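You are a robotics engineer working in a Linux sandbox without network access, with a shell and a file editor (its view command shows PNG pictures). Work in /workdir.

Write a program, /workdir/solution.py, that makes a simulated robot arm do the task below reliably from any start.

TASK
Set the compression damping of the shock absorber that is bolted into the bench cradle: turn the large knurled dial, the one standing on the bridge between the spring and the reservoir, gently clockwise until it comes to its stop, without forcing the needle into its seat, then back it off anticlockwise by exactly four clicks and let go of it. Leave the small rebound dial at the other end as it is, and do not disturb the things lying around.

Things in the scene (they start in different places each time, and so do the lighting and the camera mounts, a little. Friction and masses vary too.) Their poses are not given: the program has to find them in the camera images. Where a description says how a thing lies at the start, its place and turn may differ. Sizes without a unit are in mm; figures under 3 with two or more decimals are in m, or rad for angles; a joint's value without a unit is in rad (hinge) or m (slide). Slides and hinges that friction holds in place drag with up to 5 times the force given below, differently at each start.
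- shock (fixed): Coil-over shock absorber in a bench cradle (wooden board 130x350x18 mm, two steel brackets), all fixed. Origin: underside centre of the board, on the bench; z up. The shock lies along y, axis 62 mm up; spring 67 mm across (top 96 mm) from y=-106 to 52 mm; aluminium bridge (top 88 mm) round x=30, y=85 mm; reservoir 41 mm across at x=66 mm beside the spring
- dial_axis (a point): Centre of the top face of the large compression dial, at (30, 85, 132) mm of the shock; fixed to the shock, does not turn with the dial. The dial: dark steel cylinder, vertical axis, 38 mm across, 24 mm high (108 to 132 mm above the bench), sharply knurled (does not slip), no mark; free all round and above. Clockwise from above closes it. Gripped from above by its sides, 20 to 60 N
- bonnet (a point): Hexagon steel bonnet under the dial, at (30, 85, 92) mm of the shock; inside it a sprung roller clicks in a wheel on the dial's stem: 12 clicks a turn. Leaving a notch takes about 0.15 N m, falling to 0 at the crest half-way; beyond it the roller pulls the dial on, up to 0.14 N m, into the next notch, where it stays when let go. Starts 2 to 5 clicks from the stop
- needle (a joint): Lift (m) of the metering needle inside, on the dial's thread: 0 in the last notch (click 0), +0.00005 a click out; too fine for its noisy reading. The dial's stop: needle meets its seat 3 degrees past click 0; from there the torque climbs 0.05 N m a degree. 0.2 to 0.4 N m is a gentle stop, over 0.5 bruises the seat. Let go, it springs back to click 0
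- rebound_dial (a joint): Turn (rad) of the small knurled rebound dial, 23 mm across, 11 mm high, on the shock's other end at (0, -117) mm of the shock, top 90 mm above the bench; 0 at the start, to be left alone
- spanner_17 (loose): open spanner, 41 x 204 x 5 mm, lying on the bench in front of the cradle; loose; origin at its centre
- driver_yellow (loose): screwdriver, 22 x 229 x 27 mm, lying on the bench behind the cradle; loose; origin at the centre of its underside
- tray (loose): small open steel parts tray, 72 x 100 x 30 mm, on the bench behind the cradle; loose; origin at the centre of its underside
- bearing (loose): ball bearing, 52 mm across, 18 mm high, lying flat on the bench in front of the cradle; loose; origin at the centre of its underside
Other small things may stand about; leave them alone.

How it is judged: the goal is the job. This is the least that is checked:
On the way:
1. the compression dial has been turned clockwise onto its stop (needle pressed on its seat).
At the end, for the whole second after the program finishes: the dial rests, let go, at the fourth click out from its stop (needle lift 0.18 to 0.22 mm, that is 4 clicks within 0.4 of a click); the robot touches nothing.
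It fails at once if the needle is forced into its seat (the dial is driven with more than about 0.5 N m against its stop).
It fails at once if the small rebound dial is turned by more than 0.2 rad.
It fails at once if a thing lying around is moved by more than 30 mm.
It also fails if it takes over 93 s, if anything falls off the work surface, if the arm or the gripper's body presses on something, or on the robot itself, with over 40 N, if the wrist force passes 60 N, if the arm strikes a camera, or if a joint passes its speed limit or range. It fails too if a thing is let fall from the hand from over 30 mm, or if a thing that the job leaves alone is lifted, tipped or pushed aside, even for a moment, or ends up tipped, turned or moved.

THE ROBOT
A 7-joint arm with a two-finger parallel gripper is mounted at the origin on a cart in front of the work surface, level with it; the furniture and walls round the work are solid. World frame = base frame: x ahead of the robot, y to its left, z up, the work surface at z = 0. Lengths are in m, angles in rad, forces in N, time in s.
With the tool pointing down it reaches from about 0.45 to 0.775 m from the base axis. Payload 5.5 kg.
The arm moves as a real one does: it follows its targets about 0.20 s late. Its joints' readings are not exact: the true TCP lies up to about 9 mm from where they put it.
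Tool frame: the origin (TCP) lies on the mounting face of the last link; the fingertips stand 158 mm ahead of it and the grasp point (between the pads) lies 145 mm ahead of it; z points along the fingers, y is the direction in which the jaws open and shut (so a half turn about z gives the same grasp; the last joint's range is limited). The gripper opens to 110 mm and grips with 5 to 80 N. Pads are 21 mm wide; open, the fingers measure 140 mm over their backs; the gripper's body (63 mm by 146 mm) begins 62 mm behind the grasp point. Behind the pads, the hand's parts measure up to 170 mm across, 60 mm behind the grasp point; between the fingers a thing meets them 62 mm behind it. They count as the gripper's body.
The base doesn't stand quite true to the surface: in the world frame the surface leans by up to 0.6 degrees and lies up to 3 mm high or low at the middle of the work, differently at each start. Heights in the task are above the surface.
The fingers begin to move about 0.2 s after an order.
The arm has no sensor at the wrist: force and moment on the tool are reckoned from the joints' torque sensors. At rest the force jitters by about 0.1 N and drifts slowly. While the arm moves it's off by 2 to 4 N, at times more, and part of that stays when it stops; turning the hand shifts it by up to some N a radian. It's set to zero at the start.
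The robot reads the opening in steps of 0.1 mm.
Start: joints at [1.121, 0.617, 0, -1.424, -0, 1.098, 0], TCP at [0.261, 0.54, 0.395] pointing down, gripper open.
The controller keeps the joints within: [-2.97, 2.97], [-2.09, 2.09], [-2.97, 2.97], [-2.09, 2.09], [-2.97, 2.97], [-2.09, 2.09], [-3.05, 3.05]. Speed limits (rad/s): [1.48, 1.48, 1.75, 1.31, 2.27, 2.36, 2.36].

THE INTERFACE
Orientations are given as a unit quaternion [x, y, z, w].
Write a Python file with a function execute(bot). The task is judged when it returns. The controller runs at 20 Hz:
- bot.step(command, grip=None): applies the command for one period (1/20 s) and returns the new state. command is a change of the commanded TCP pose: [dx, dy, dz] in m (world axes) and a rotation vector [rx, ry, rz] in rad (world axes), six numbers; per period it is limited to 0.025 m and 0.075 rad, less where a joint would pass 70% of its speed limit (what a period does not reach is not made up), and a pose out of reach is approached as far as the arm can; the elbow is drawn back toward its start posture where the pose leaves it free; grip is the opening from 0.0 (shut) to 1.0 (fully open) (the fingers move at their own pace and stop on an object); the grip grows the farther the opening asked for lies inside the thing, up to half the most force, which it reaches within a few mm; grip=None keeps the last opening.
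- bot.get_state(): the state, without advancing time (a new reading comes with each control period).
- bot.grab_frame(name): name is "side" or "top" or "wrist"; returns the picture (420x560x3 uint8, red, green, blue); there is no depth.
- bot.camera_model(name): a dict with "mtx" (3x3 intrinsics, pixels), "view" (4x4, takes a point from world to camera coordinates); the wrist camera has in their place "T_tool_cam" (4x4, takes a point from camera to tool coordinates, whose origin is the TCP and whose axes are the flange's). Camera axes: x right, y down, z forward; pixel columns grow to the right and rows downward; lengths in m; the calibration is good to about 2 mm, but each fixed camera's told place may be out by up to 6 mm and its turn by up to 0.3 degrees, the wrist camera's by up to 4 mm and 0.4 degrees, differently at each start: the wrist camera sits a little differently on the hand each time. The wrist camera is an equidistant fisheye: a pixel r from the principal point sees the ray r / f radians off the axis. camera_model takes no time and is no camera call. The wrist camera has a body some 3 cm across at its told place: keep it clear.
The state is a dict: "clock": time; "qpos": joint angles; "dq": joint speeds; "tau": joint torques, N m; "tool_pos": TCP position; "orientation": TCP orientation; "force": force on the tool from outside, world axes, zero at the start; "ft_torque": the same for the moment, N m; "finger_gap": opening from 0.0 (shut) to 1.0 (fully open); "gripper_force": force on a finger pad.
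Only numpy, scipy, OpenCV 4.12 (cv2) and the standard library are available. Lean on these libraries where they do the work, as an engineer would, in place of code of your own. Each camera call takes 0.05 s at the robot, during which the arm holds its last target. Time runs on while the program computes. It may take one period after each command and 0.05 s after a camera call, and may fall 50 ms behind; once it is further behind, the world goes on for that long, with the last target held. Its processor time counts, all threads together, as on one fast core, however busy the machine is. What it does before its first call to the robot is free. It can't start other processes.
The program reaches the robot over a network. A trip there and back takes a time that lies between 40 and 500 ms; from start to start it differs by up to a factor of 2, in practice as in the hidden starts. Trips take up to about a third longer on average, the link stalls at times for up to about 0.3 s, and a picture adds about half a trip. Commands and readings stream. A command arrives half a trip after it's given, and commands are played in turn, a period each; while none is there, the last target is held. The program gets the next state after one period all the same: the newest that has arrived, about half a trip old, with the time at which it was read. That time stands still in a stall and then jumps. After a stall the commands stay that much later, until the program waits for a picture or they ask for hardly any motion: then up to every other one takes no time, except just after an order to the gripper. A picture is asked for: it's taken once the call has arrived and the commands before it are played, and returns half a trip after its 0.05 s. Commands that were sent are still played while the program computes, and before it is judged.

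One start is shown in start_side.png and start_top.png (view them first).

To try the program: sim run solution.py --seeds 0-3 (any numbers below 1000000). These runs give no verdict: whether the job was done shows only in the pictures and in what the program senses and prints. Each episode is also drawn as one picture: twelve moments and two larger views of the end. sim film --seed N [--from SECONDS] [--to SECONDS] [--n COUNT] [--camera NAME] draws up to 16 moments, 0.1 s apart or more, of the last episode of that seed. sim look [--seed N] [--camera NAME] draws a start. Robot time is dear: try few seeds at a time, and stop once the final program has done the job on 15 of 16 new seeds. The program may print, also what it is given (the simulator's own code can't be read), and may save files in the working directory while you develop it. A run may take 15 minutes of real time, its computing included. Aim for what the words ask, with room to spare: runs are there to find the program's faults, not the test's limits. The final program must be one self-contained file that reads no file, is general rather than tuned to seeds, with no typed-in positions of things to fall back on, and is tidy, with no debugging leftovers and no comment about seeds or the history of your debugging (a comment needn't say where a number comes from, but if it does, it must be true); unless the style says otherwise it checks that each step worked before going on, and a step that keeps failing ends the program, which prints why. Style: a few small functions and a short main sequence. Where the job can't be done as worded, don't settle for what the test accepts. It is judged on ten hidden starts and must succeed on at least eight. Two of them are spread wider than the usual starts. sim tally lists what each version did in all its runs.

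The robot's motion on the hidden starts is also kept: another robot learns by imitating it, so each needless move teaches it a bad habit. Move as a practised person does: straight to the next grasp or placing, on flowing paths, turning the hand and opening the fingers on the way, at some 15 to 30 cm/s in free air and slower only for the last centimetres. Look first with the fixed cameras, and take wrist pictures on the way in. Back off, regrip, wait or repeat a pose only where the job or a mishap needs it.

View /workdir/start_side.png

View /workdir/start_top.png

```bash
cd /workdir; ls -la; sim --help; sim run --help; sim look --help; sim film --help; nproc; python3 -c "import cv2,scipy,numpy;print(cv2.__version__,scipy.__version__,numpy.__version__)"
```

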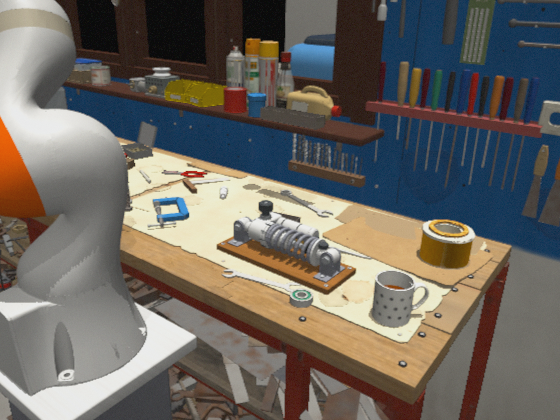

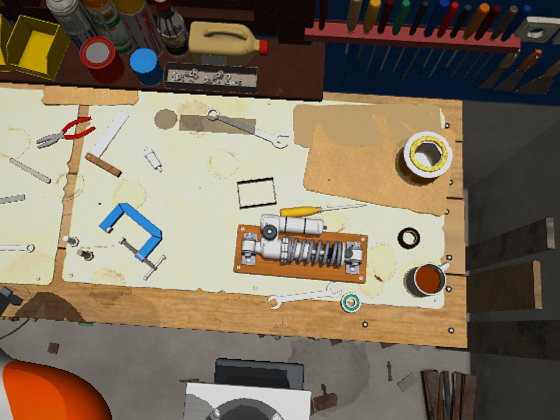

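```text
total 768
drwxr-xr-x  3 agent agent   4096 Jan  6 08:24 .
drwxr-xr-x 23 root  root    4096 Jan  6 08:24 ..
drwxr-xr-x  2 agent agent   4096 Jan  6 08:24 pics
-rw-r--r--  1 agent agent 398223 Jan  1  1970 start_side.png
-rw-r--r--  1 agent agent 372642 Jan  1  1970 start_top.png
usage: sim [-h] {run,look,film,tally} ...

positional arguments:
  {run,look,film,tally}

options:
  -h, --help            show this help message and exit
usage: sim run [-h] [--seeds SEEDS] [--film] program

positional arguments:
  program

options:
  -h, --help     show this help message and exit
  --seeds SEEDS
  --film
usage: sim look [-h] [--seed SEED] [--camera CAMERA]

options:
  -h, --help       show this help message and exit
  --seed SEED
  --camera CAMERA
usage: sim film [-h] [--seed SEED] [--from START] [--to STOP] [--n N]
                [--camera CAMERA]

options:
  -h, --help       show this help message and exit
  --seed SEED
  --from START
  --to STOP
  --n N
  --camera CAMERA
4
4.12.0 1.16.1 2.3.5
```

```bash
cd /workdir; mkdir -p d; cat > cap.py <<'E'
import numpy as np, cv2, pickle, time
def execute(bot):
    s=bot.get_state()
    out={'s':s}
    for n in ['top','side','wrist']:
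        out[n]=bot.grab_frame(n); out[n+'_m']=bot.camera_model(n)
        print(n,out[n+'_m'],bot.get_state()['clock'])
    print(s)
    pickle.dump(out,open('d/cap_%d.pkl'%int(time.time()*1000),'wb'))
E
sim run cap.py --seeds 0-5; ls d pics; sim look --seed 7 --camera top; sim tally
```

```text
seed 0: ran (1.81 s)
  peaks (forces smoothed over 0.04 s; joint_speed as a share of its limit): {'wrist_N': 0.03, 'joint_speed': 0.0}
  printed:
    top {'mtx': array([[517.35705968,   0.        , 277.73672795],
           [  0.        , 517.35705968, 217.28540804],
           [  0.        ,   0.        ,   1.        ]]), 'view': array([[ 0.00257033, -0.99999188, -0.00310446, -0.03657667],
           [-0.98054835, -0.00191104, -0.1962684 ,  0.58305903],
           [ 0.19626087,  0.00354855, -0.9805453 ,  1.30532649],
           [ 0.        ,  0.        ,  0.        ,  1.        ]])} 0.125
    side {'mtx': array([[496.3576879 ,   0.        , 281.94884243],
           [  0.        , 496.3576879 , 206.2589951 ],
           [  0.        ,   0.        ,   1.        ]]), 'view': array([[ 0.56901623, -0.82190897, -0.02619489, -0.36669593],
           [-0.32820427, -0.1977812 , -0.92366907,  0.26602379],
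           [ 0.75399104,  0.53417996, -0.38229475,  0.97228569],
           [ 0.        ,  0.        ,  0.        ,  1.        ]])} 0.3
    wrist {'mtx': array([[384.62211247,   0.        , 281.69978351],
           [  0.        , 384.62211247, 202.78239409],
           [  0.        ,   0.        ,   1.        ]]), 'T_tool_cam': array([[-3.76118739e-04,  9.56206609e-01,  2.92692295e-01,
            -7.48877480e-02],
           [-9.99999885e-01, -4.46763762e-04,  1.74516949e-04,
             5.85201779e-03],
           [ 2.97638571e-04, -2.92692195e-01,  9.56206667e-01,
             2.09146409e-02],
           [ 0.00000000e+00,  0.00000000e+00,  0.00000000e+00,
             1.00000000e+00]])} 0.4667
    {'clock': 0.0, 'qpos': array([ 1.12099810e+00,  6.17299118e-01,  3.63710315e-06, -1.42439890e+00,
           -7.39348207e-08,  1.09829659e+00,  3.58382200e-06]), 'dq': array([-0.00091763, -0.0006483 , -0.00081786, -0.00024413,  0.00052453,
            0.00157908,  0.00029433]), 'tau': array([-1.91917545e-01, -6.05855516e+01, -6.61442924e-01,  2.45131010e+01,
           -6.59112531e-01,  3.96459525e-02,  2.37267326e-02]), 'tool_pos': array([0.2607713 , 0.54011976, 0.39501097]), 'orientation': array([-5.31608537e-01,  8.46989802e-01,  4.25631814e-04,  6.76217968e-04]), 'force': array([0., 0., 0.]), 'ft_torque': array([-0.00374321, -0.00242125, -0.00563038]), 'gripper_force': 0.0, 'finger_gap': 0.9995656108597286}
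seed 1: ran (1.8 s)
  peaks (forces smoothed over 0.04 s; joint_speed as a share of its limit): {'wrist_N': 0.03, 'joint_speed': 0.0}
  printed:
    top {'mtx': array([[517.35705968,   0.        , 277.73672795],
           [  0.        , 517.35705968, 217.28540804],
           [  0.        ,   0.        ,   1.        ]]), 'view': array([[-0.01900391, -0.99981075,  0.00416229, -0.0418297 ],
           [-0.98624769,  0.01806219, -0.16428405,  0.55109007],
           [ 0.16417778, -0.00722708, -0.98640429,  1.31602757],
           [ 0.        ,  0.        ,  0.        ,  1.        ]])} 0.1333
    side {'mtx': array([[496.3576879 ,   0.        , 281.94884243],
           [  0.        , 496.3576879 , 206.2589951 ],
           [  0.        ,   0.        ,   1.        ]]), 'view': array([[ 0.57205451, -0.82010997, -0.0131635 , -0.3773277 ],
           [-0.35285658, -0.23157822, -0.90656702,  0.25859623],
           [ 0.74043627,  0.52325058, -0.42185657,  0.974395  ],
           [ 0.        ,  0.        ,  0.        ,  1.        ]])} 0.3
    wrist {'mtx': array([[384.62211247,   0.        , 281.69978351],
           [  0.        , 384.62211247, 202.78239409],
           [  0.        ,   0.        ,   1.        ]]), 'T_tool_cam': array([[-3.76118739e-04,  9.56206609e-01,  2.92692295e-01,
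            -7.48878816e-02],
           [-9.99999885e-01, -4.46763762e-04,  1.74516949e-04,
             5.85570220e-03],
           [ 2.97638571e-04, -2.92692195e-01,  9.56206667e-01,
             2.09199283e-02],
           [ 0.00000000e+00,  0.00000000e+00,  0.00000000e+00,
             1.00000000e+00]])} 0.4667
    {'clock': 0.0, 'qpos': array([ 1.12100047e+00,  6.17301254e-01,  4.31726673e-07, -1.42440104e+00,
            5.98130966e-07,  1.09830262e+00, -9.53836089e-07]), 'dq': array([-0.00096486, -0.00022157,  0.00129476,  0.00073281,  0.000628  ,
            0.0007915 ,  0.00051155]), 'tau': array([-4.66257340e-01, -6.02554015e+01, -7.77563587e-01,  2.46901476e+01,
           -6.53235816e-01,  1.88055302e-02,  2.33059496e-02]), 'tool_pos': array([0.26077073, 0.54011855, 0.39500892]), 'orientation': array([-5.31610227e-01,  8.46988746e-01,  4.22360047e-04,  6.72190792e-04]), 'force': array([0., 0., 0.]), 'ft_torque': array([ 0.00555612, -0.01271214,  0.00376102]), 'gripper_force': 0.0, 'finger_gap': 0.9995656108597286}
seed 2: ran (1.82 s)
  peaks (forces smoothed over 0.04 s; joint_speed as a share of its limit): {'wrist_N': 0.04, 'joint_speed': 0.0}
  printed:
    top {'mtx': array([[517.35705968,   0.        , 277.73672795],
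           [  0.        , 517.35705968, 217.28540804],
           [  0.        ,   0.        ,   1.        ]]), 'view': array([[-0.02892427, -0.99946341, -0.01537115, -0.02994346],
           [-0.98070727,  0.03134896, -0.19295204,  0.56804737],
           [ 0.19333038,  0.00949361, -0.98108778,  1.33077146],
           [ 0.        ,  0.        ,  0.        ,  1.        ]])} 0.1333
    side {'mtx': array([[496.3576879 ,   0.        , 281.94884243],
           [  0.        , 496.3576879 , 206.2589951 ],
           [  0.        ,   0.        ,   1.        ]]), 'view': array([[ 0.58692568, -0.80926339, -0.02471871, -0.36314961],
           [-0.31847939, -0.20269554, -0.92600507,  0.28578209],
           [ 0.74437163,  0.55136855, -0.37670093,  0.96702526],
           [ 0.        ,  0.        ,  0.        ,  1.        ]])} 0.3083
    wrist {'mtx': array([[384.62211247,   0.        , 281.69978351],
           [  0.        , 384.62211247, 202.78239409],
           [  0.        ,   0.        ,   1.        ]]), 'T_tool_cam': array([[-3.76118739e-04,  9.56206609e-01,  2.92692295e-01,
            -7.48922752e-02],
           [-9.99999885e-01, -4.46763762e-04,  1.74516949e-04,
             5.86000493e-03],
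           [ 2.97638571e-04, -2.92692195e-01,  9.56206667e-01,
             2.09261999e-02],
           [ 0.00000000e+00,  0.00000000e+00,  0.00000000e+00,
             1.00000000e+00]])} 0.475
    {'clock': 0.0, 'qpos': array([ 1.12100341e+00,  6.17301248e-01,  1.85462576e-06, -1.42439909e+00,
           -1.80398164e-06,  1.09830429e+00,  5.81250143e-07]), 'dq': array([ 0.00053149,  0.00029616,  0.00092392, -0.00045976,  0.00048084,
            0.00094291,  0.00040736]), 'tau': array([-1.22997992e-01, -6.06535213e+01, -6.55065446e-01,  2.44793627e+01,
           -6.47896235e-01,  4.84579419e-02, -4.15728879e-03]), 'tool_pos': array([0.26076895, 0.54011984, 0.39500962]), 'orientation': array([-5.31611777e-01,  8.46987773e-01,  4.21879911e-04,  6.72659514e-04]), 'force': array([0., 0., 0.]), 'ft_torque': array([ 0.00139929,  0.00730018, -0.00397595]), 'gripper_force': 0.0, 'finger_gap': 0.9995656108597286}
seed 3: ran (1.82 s)
  peaks (forces smoothed over 0.04 s; joint_speed as a share of its limit): {'wrist_N': 0.03, 'joint_speed': 0.0}
  printed:
    top {'mtx': array([[517.35705968,   0.        , 277.73672795],
           [  0.        , 517.35705968, 217.28540804],
           [  0.        ,   0.        ,   1.        ]]), 'view': array([[-0.01224394, -0.99989288, -0.00801959, -0.0400433 ],
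           [-0.9818906 ,  0.01353907, -0.18896439,  0.5636272 ],
           [ 0.18905272,  0.00556069, -0.98195119,  1.32358055],
           [ 0.        ,  0.        ,  0.        ,  1.        ]])} 0.1333
    side {'mtx': array([[496.3576879 ,   0.        , 281.94884243],
           [  0.        , 496.3576879 , 206.2589951 ],
           [  0.        ,   0.        ,   1.        ]]), 'view': array([[ 0.59470101, -0.80325065,  0.03345293, -0.3742408 ],
           [-0.2926028 , -0.25501563, -0.92160221,  0.23578999],
           [ 0.74880859,  0.53828935, -0.38669144,  0.98194545],
           [ 0.        ,  0.        ,  0.        ,  1.        ]])} 0.3
    wrist {'mtx': array([[384.62211247,   0.        , 281.69978351],
           [  0.        , 384.62211247, 202.78239409],
           [  0.        ,   0.        ,   1.        ]]), 'T_tool_cam': array([[-3.76118739e-04,  9.56206609e-01,  2.92692295e-01,
            -7.48903773e-02],
           [-9.99999885e-01, -4.46763762e-04,  1.74516949e-04,
             5.85428898e-03],
           [ 2.97638571e-04, -2.92692195e-01,  9.56206667e-01,
             2.09180016e-02],
           [ 0.00000000e+00,  0.00000000e+00,  0.00000000e+00,
             1.00000000e+00]])} 0.475
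    {'clock': 0.0, 'qpos': array([ 1.12100123e+00,  6.17300872e-01, -2.28718959e-07, -1.42439950e+00,
            3.56114649e-06,  1.09830157e+00,  1.08836196e-06]), 'dq': array([ 0.00024863,  0.0010337 , -0.00047743, -0.00024541,  0.00020426,
           -0.00094751, -0.00017678]), 'tau': array([ 4.54825021e-01, -6.06347394e+01, -3.74586539e-01,  2.44554354e+01,
           -6.21458545e-01,  6.34500989e-02,  2.86504224e-02]), 'tool_pos': array([0.26077055, 0.54011929, 0.3950097 ]), 'orientation': array([-5.31608887e-01,  8.46989586e-01,  4.24107176e-04,  6.72849771e-04]), 'force': array([0., 0., 0.]), 'ft_torque': array([-0.00369784, -0.00514066, -0.00786097]), 'gripper_force': 0.0, 'finger_gap': 0.9995656108597286}
seed 4: ran (1.75 s)
  peaks (forces smoothed over 0.04 s; joint_speed as a share of its limit): {'wrist_N': 0.04, 'joint_speed': 0.0}
  printed:
    top {'mtx': array([[517.35705968,   0.        , 277.73672795],
           [  0.        , 517.35705968, 217.28540804],
           [  0.        ,   0.        ,   1.        ]]), 'view': array([[-0.07479627, -0.99719261, -0.00352355, -0.01301885],
           [-0.978476  ,  0.07407297, -0.19260821,  0.58895622],
           [ 0.19232848, -0.01095866, -0.98126941,  1.29890138],
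           [ 0.        ,  0.        ,  0.        ,  1.        ]])} 0.1167
    side {'mtx': array([[496.3576879 ,   0.        , 281.94884243],
           [  0.        , 496.3576879 , 206.2589951 ],
           [  0.        ,   0.        ,   1.        ]]), 'view': array([[ 0.57488624, -0.81804424,  0.01759042, -0.38546165],
           [-0.31605009, -0.24183333, -0.91740339,  0.27160313],
           [ 0.75473051,  0.52184314, -0.39756961,  0.97295054],
           [ 0.        ,  0.        ,  0.        ,  1.        ]])} 0.2667
    wrist {'mtx': array([[384.62211247,   0.        , 281.69978351],
           [  0.        , 384.62211247, 202.78239409],
           [  0.        ,   0.        ,   1.        ]]), 'T_tool_cam': array([[-3.76118739e-04,  9.56206609e-01,  2.92692295e-01,
            -7.48858019e-02],
           [-9.99999885e-01, -4.46763762e-04,  1.74516949e-04,
             5.85589665e-03],
           [ 2.97638571e-04, -2.92692195e-01,  9.56206667e-01,
             2.09201224e-02],
           [ 0.00000000e+00,  0.00000000e+00,  0.00000000e+00,
             1.00000000e+00]])} 0.4167
    {'clock': 0.0, 'qpos': array([ 1.12100083e+00,  6.17301323e-01,  1.27965442e-06, -1.42439762e+00,
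            1.00467572e-06,  1.09830126e+00, -3.61228036e-06]), 'dq': array([-1.84011079e-04, -4.56656690e-04, -6.06553883e-04,  2.14785999e-04,
            5.10364947e-04, -4.51781508e-04, -4.61735551e-05]), 'tau': array([-2.99510619e-01, -6.03009640e+01, -7.31957464e-01,  2.46657613e+01,
           -6.72959852e-01,  4.43348161e-02, -1.03330670e-02]), 'tool_pos': array([0.26077067, 0.54011994, 0.3950101 ]), 'orientation': array([-5.31611719e-01,  8.46987808e-01,  4.23972018e-04,  6.73958032e-04]), 'force': array([0., 0., 0.]), 'ft_torque': array([ 0.01460109, -0.01048711,  0.0156799 ]), 'gripper_force': 0.0, 'finger_gap': 0.9995656108597286}
seed 5: ran (1.93 s)
  peaks (forces smoothed over 0.04 s; joint_speed as a share of its limit): {'wrist_N': 0.03, 'joint_speed': 0.0}
  printed:
    top {'mtx': array([[517.35705968,   0.        , 277.73672795],
           [  0.        , 517.35705968, 217.28540804],
           [  0.        ,   0.        ,   1.        ]]), 'view': array([[-0.03758796, -0.99922188, -0.01194873, -0.02887471],
           [-0.978412  ,  0.0392315 , -0.20290603,  0.57461545],
           [ 0.20321691,  0.00406396, -0.97912531,  1.32415407],
           [ 0.        ,  0.        ,  0.        ,  1.        ]])} 0.1583
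    side {'mtx': array([[496.3576879 ,   0.        , 281.94884243],
           [  0.        , 496.3576879 , 206.2589951 ],
           [  0.        ,   0.        ,   1.        ]]), 'view': array([[ 0.60054637, -0.79911234, -0.02763184, -0.35724405],
           [-0.32488441, -0.21228817, -0.92162023,  0.26590983],
           [ 0.73061219,  0.56245284, -0.38710803,  0.97112224],
           [ 0.        ,  0.        ,  0.        ,  1.        ]])} 0.375
    wrist {'mtx': array([[384.62211247,   0.        , 281.69978351],
           [  0.        , 384.62211247, 202.78239409],
           [  0.        ,   0.        ,   1.        ]]), 'T_tool_cam': array([[-3.76118739e-04,  9.56206609e-01,  2.92692295e-01,
            -7.48926415e-02],
           [-9.99999885e-01, -4.46763762e-04,  1.74516949e-04,
             5.85760342e-03],
           [ 2.97638571e-04, -2.92692195e-01,  9.56206667e-01,
             2.09228091e-02],
           [ 0.00000000e+00,  0.00000000e+00,  0.00000000e+00,
             1.00000000e+00]])} 0.5833
    {'clock': 0.0, 'qpos': array([ 1.12100148e+00,  6.17298852e-01,  7.55313233e-07, -1.42440277e+00,
            1.51161227e-06,  1.09829838e+00, -4.24074072e-06]), 'dq': array([-0.00047679, -0.00087029,  0.00021153, -0.00031383,  0.00058125,
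           -0.00165593, -0.00070676]), 'tau': array([-2.53314760e-01, -6.07013499e+01, -7.01833464e-01,  2.44334970e+01,
           -6.72135666e-01,  4.40219320e-02,  3.41488493e-02]), 'tool_pos': array([0.26076992, 0.54011885, 0.39500975]), 'orientation': array([-5.31611981e-01,  8.46987643e-01,  4.24090307e-04,  6.74007539e-04]), 'force': array([0., 0., 0.]), 'ft_torque': array([-0.00123396,  0.00330292,  0.00529462]), 'gripper_force': 0.0, 'finger_gap': 0.9995656108597286}
6 run
d:
cap_1799223902863.pkl
cap_1799223903034.pkl
cap_1799223903044.pkl
cap_1799223903153.pkl
cap_1799223907823.pkl
cap_1799223907961.pkl

pics:
picture: /workdir/pics/look_1.png
version 1, cap.py: 6 runs, on seeds 0-5; peak wrist force 0 N, highest fall 0 mm, largest shift of a thing to be left alone 0 mm
The program as it stands hasn't run.
```

```bash
cd /workdir; cat > v.py <<'E'
import pickle,glob,cv2,numpy as np
fs=sorted(glob.glob('d/cap_*'))
T=[];S=[]
for f in fs:
    d=pickle.load(open(f,'rb'))
    T.append(cv2.resize(d['top'][170:330,190:410],None,fx=3,fy=3,interpolation=cv2.INTER_CUBIC))
    S.append(cv2.resize(d['side'][160:320,180:400],None,fx=3,fy=3,interpolation=cv2.INTER_CUBIC))
for n,A in (('t',T),('s',S)):
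    cv2.imwrite(n+'.png',np.vstack([np.hstack(A[:3]),np.hstack(A[3:6])])[...,::-1])
cv2.imwrite('w.png',d['wrist'][...,::-1])
E
python3 v.py
```

View /workdir/t.png

View /workdir/s.png

View /workdir/w.png

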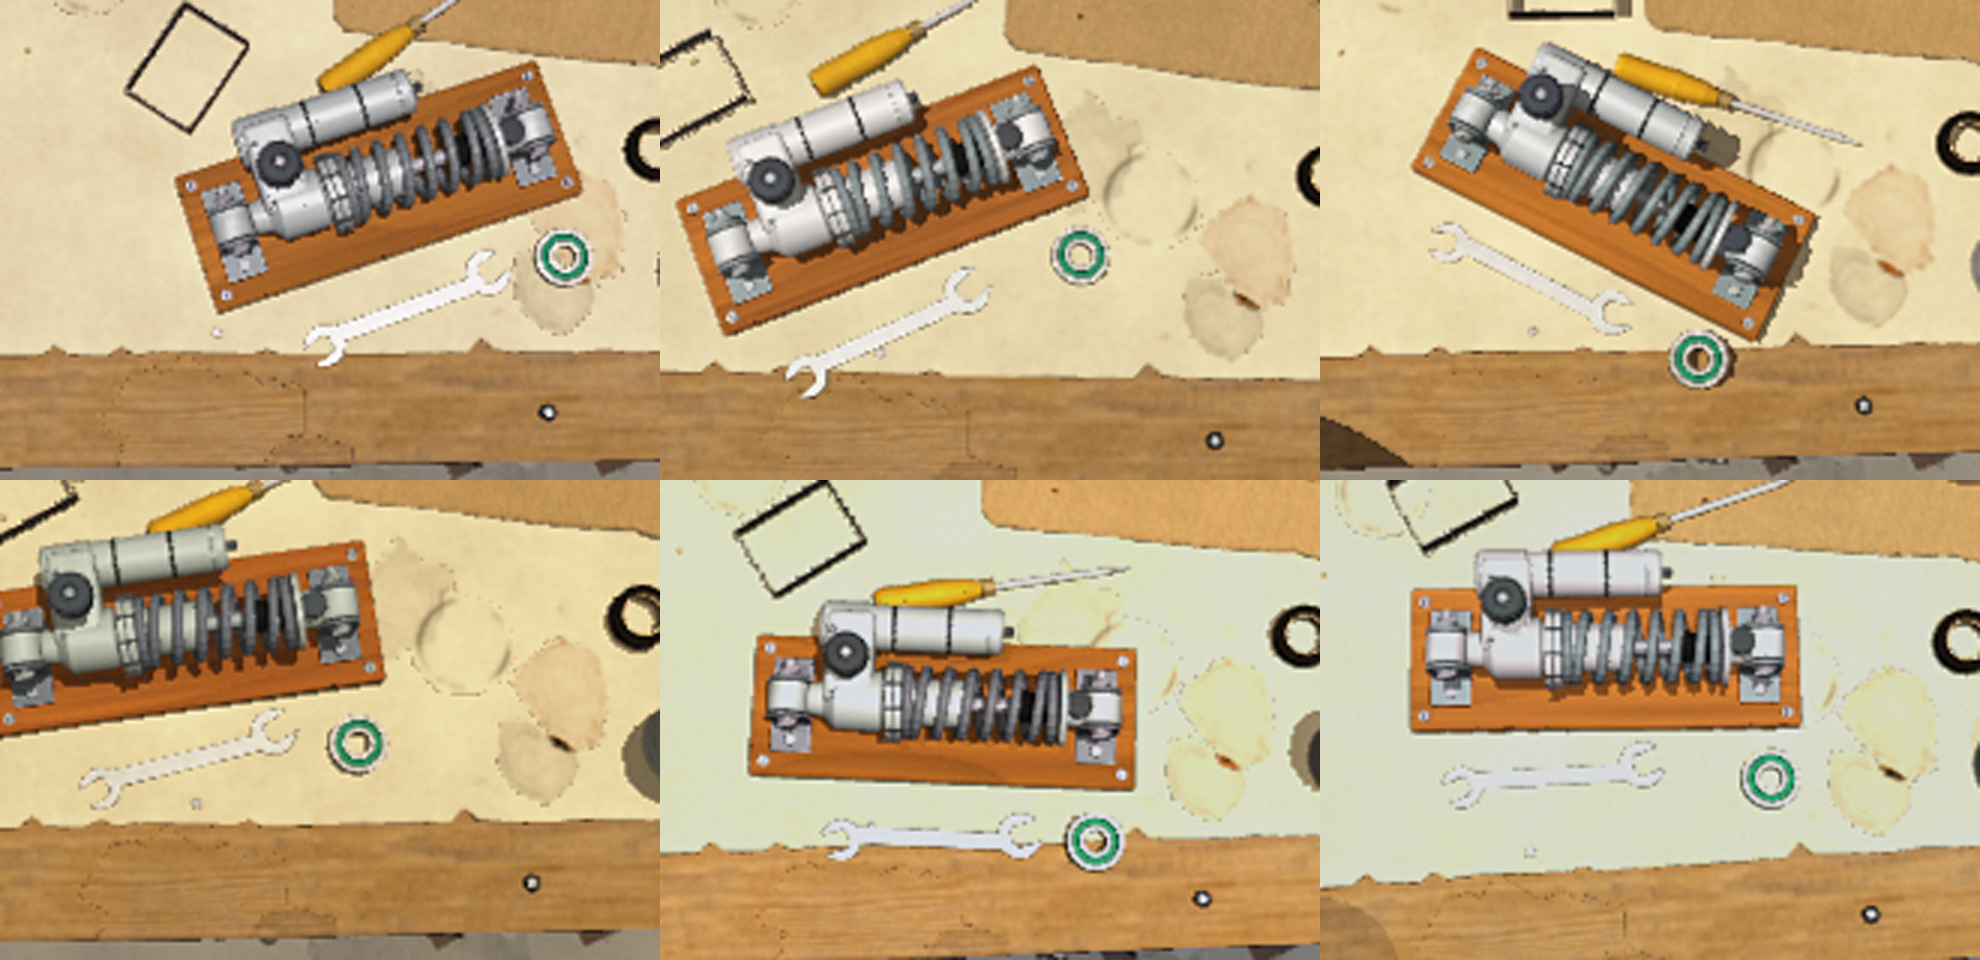

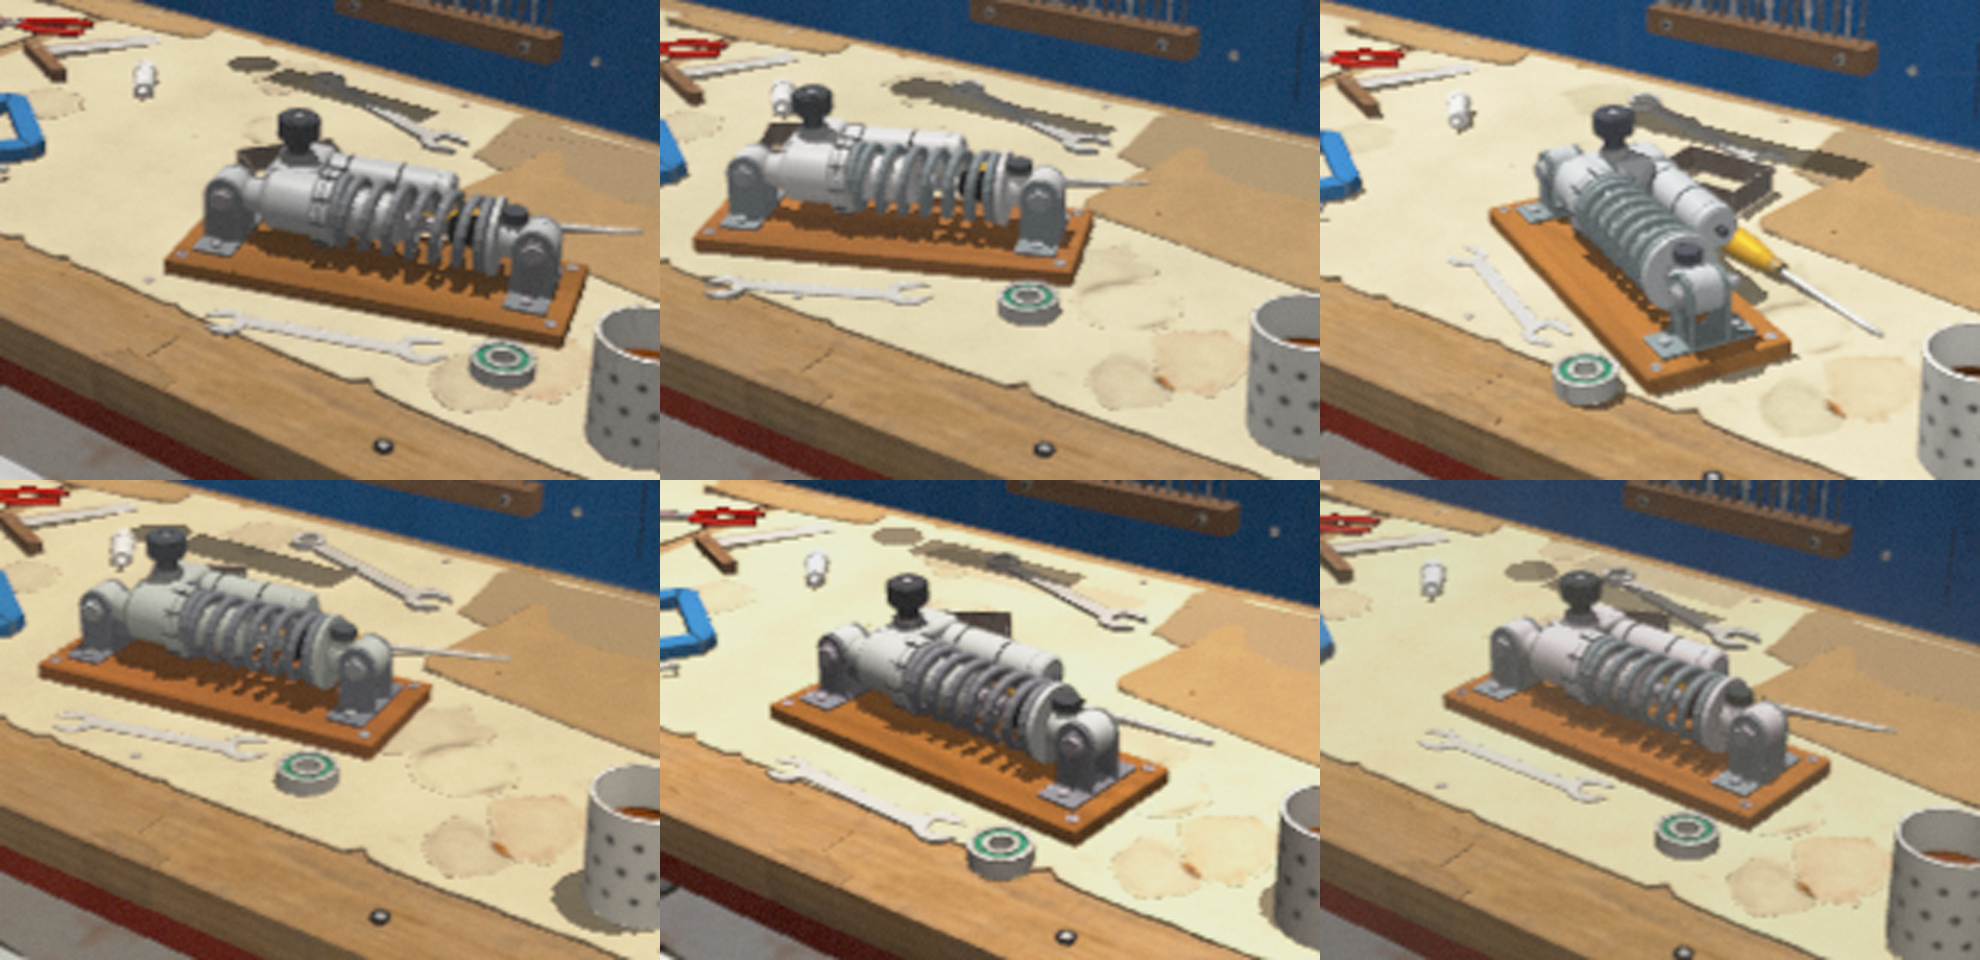

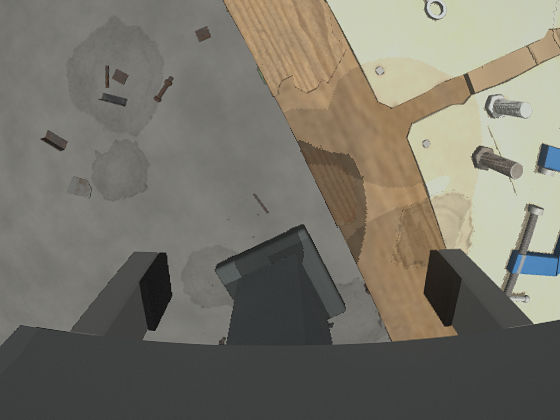

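```bash
cd /workdir; cat > v.py <<'E'
import pickle,glob,cv2,numpy as np
fs=sorted(glob.glob('d/cap_*'))
T=[]
for f in fs:
    d=pickle.load(open(f,'rb'))
    h=cv2.cvtColor(d['top'],cv2.COLOR_RGB2HSV)
    m=cv2.inRange(h,(5,175,60),(16,255,255))
    T.append(np.hstack([h[...,1],np.clip(h[...,0].astype(int)*8,0,255).astype(np.uint8),m])[100:380])
cv2.imwrite('t.png',np.vstack(T))
W=[cv2.resize(pickle.load(open(f,'rb'))['wrist'][230:360],None,fx=3,fy=3,interpolation=cv2.INTER_CUBIC) for f in fs[:4]]
cv2.imwrite('w.png',(255*(np.vstack(W)/255)**.6).astype(np.uint8)[...,::-1])
E
python3 v.py
```

View /workdir/t.png

View /workdir/w.png

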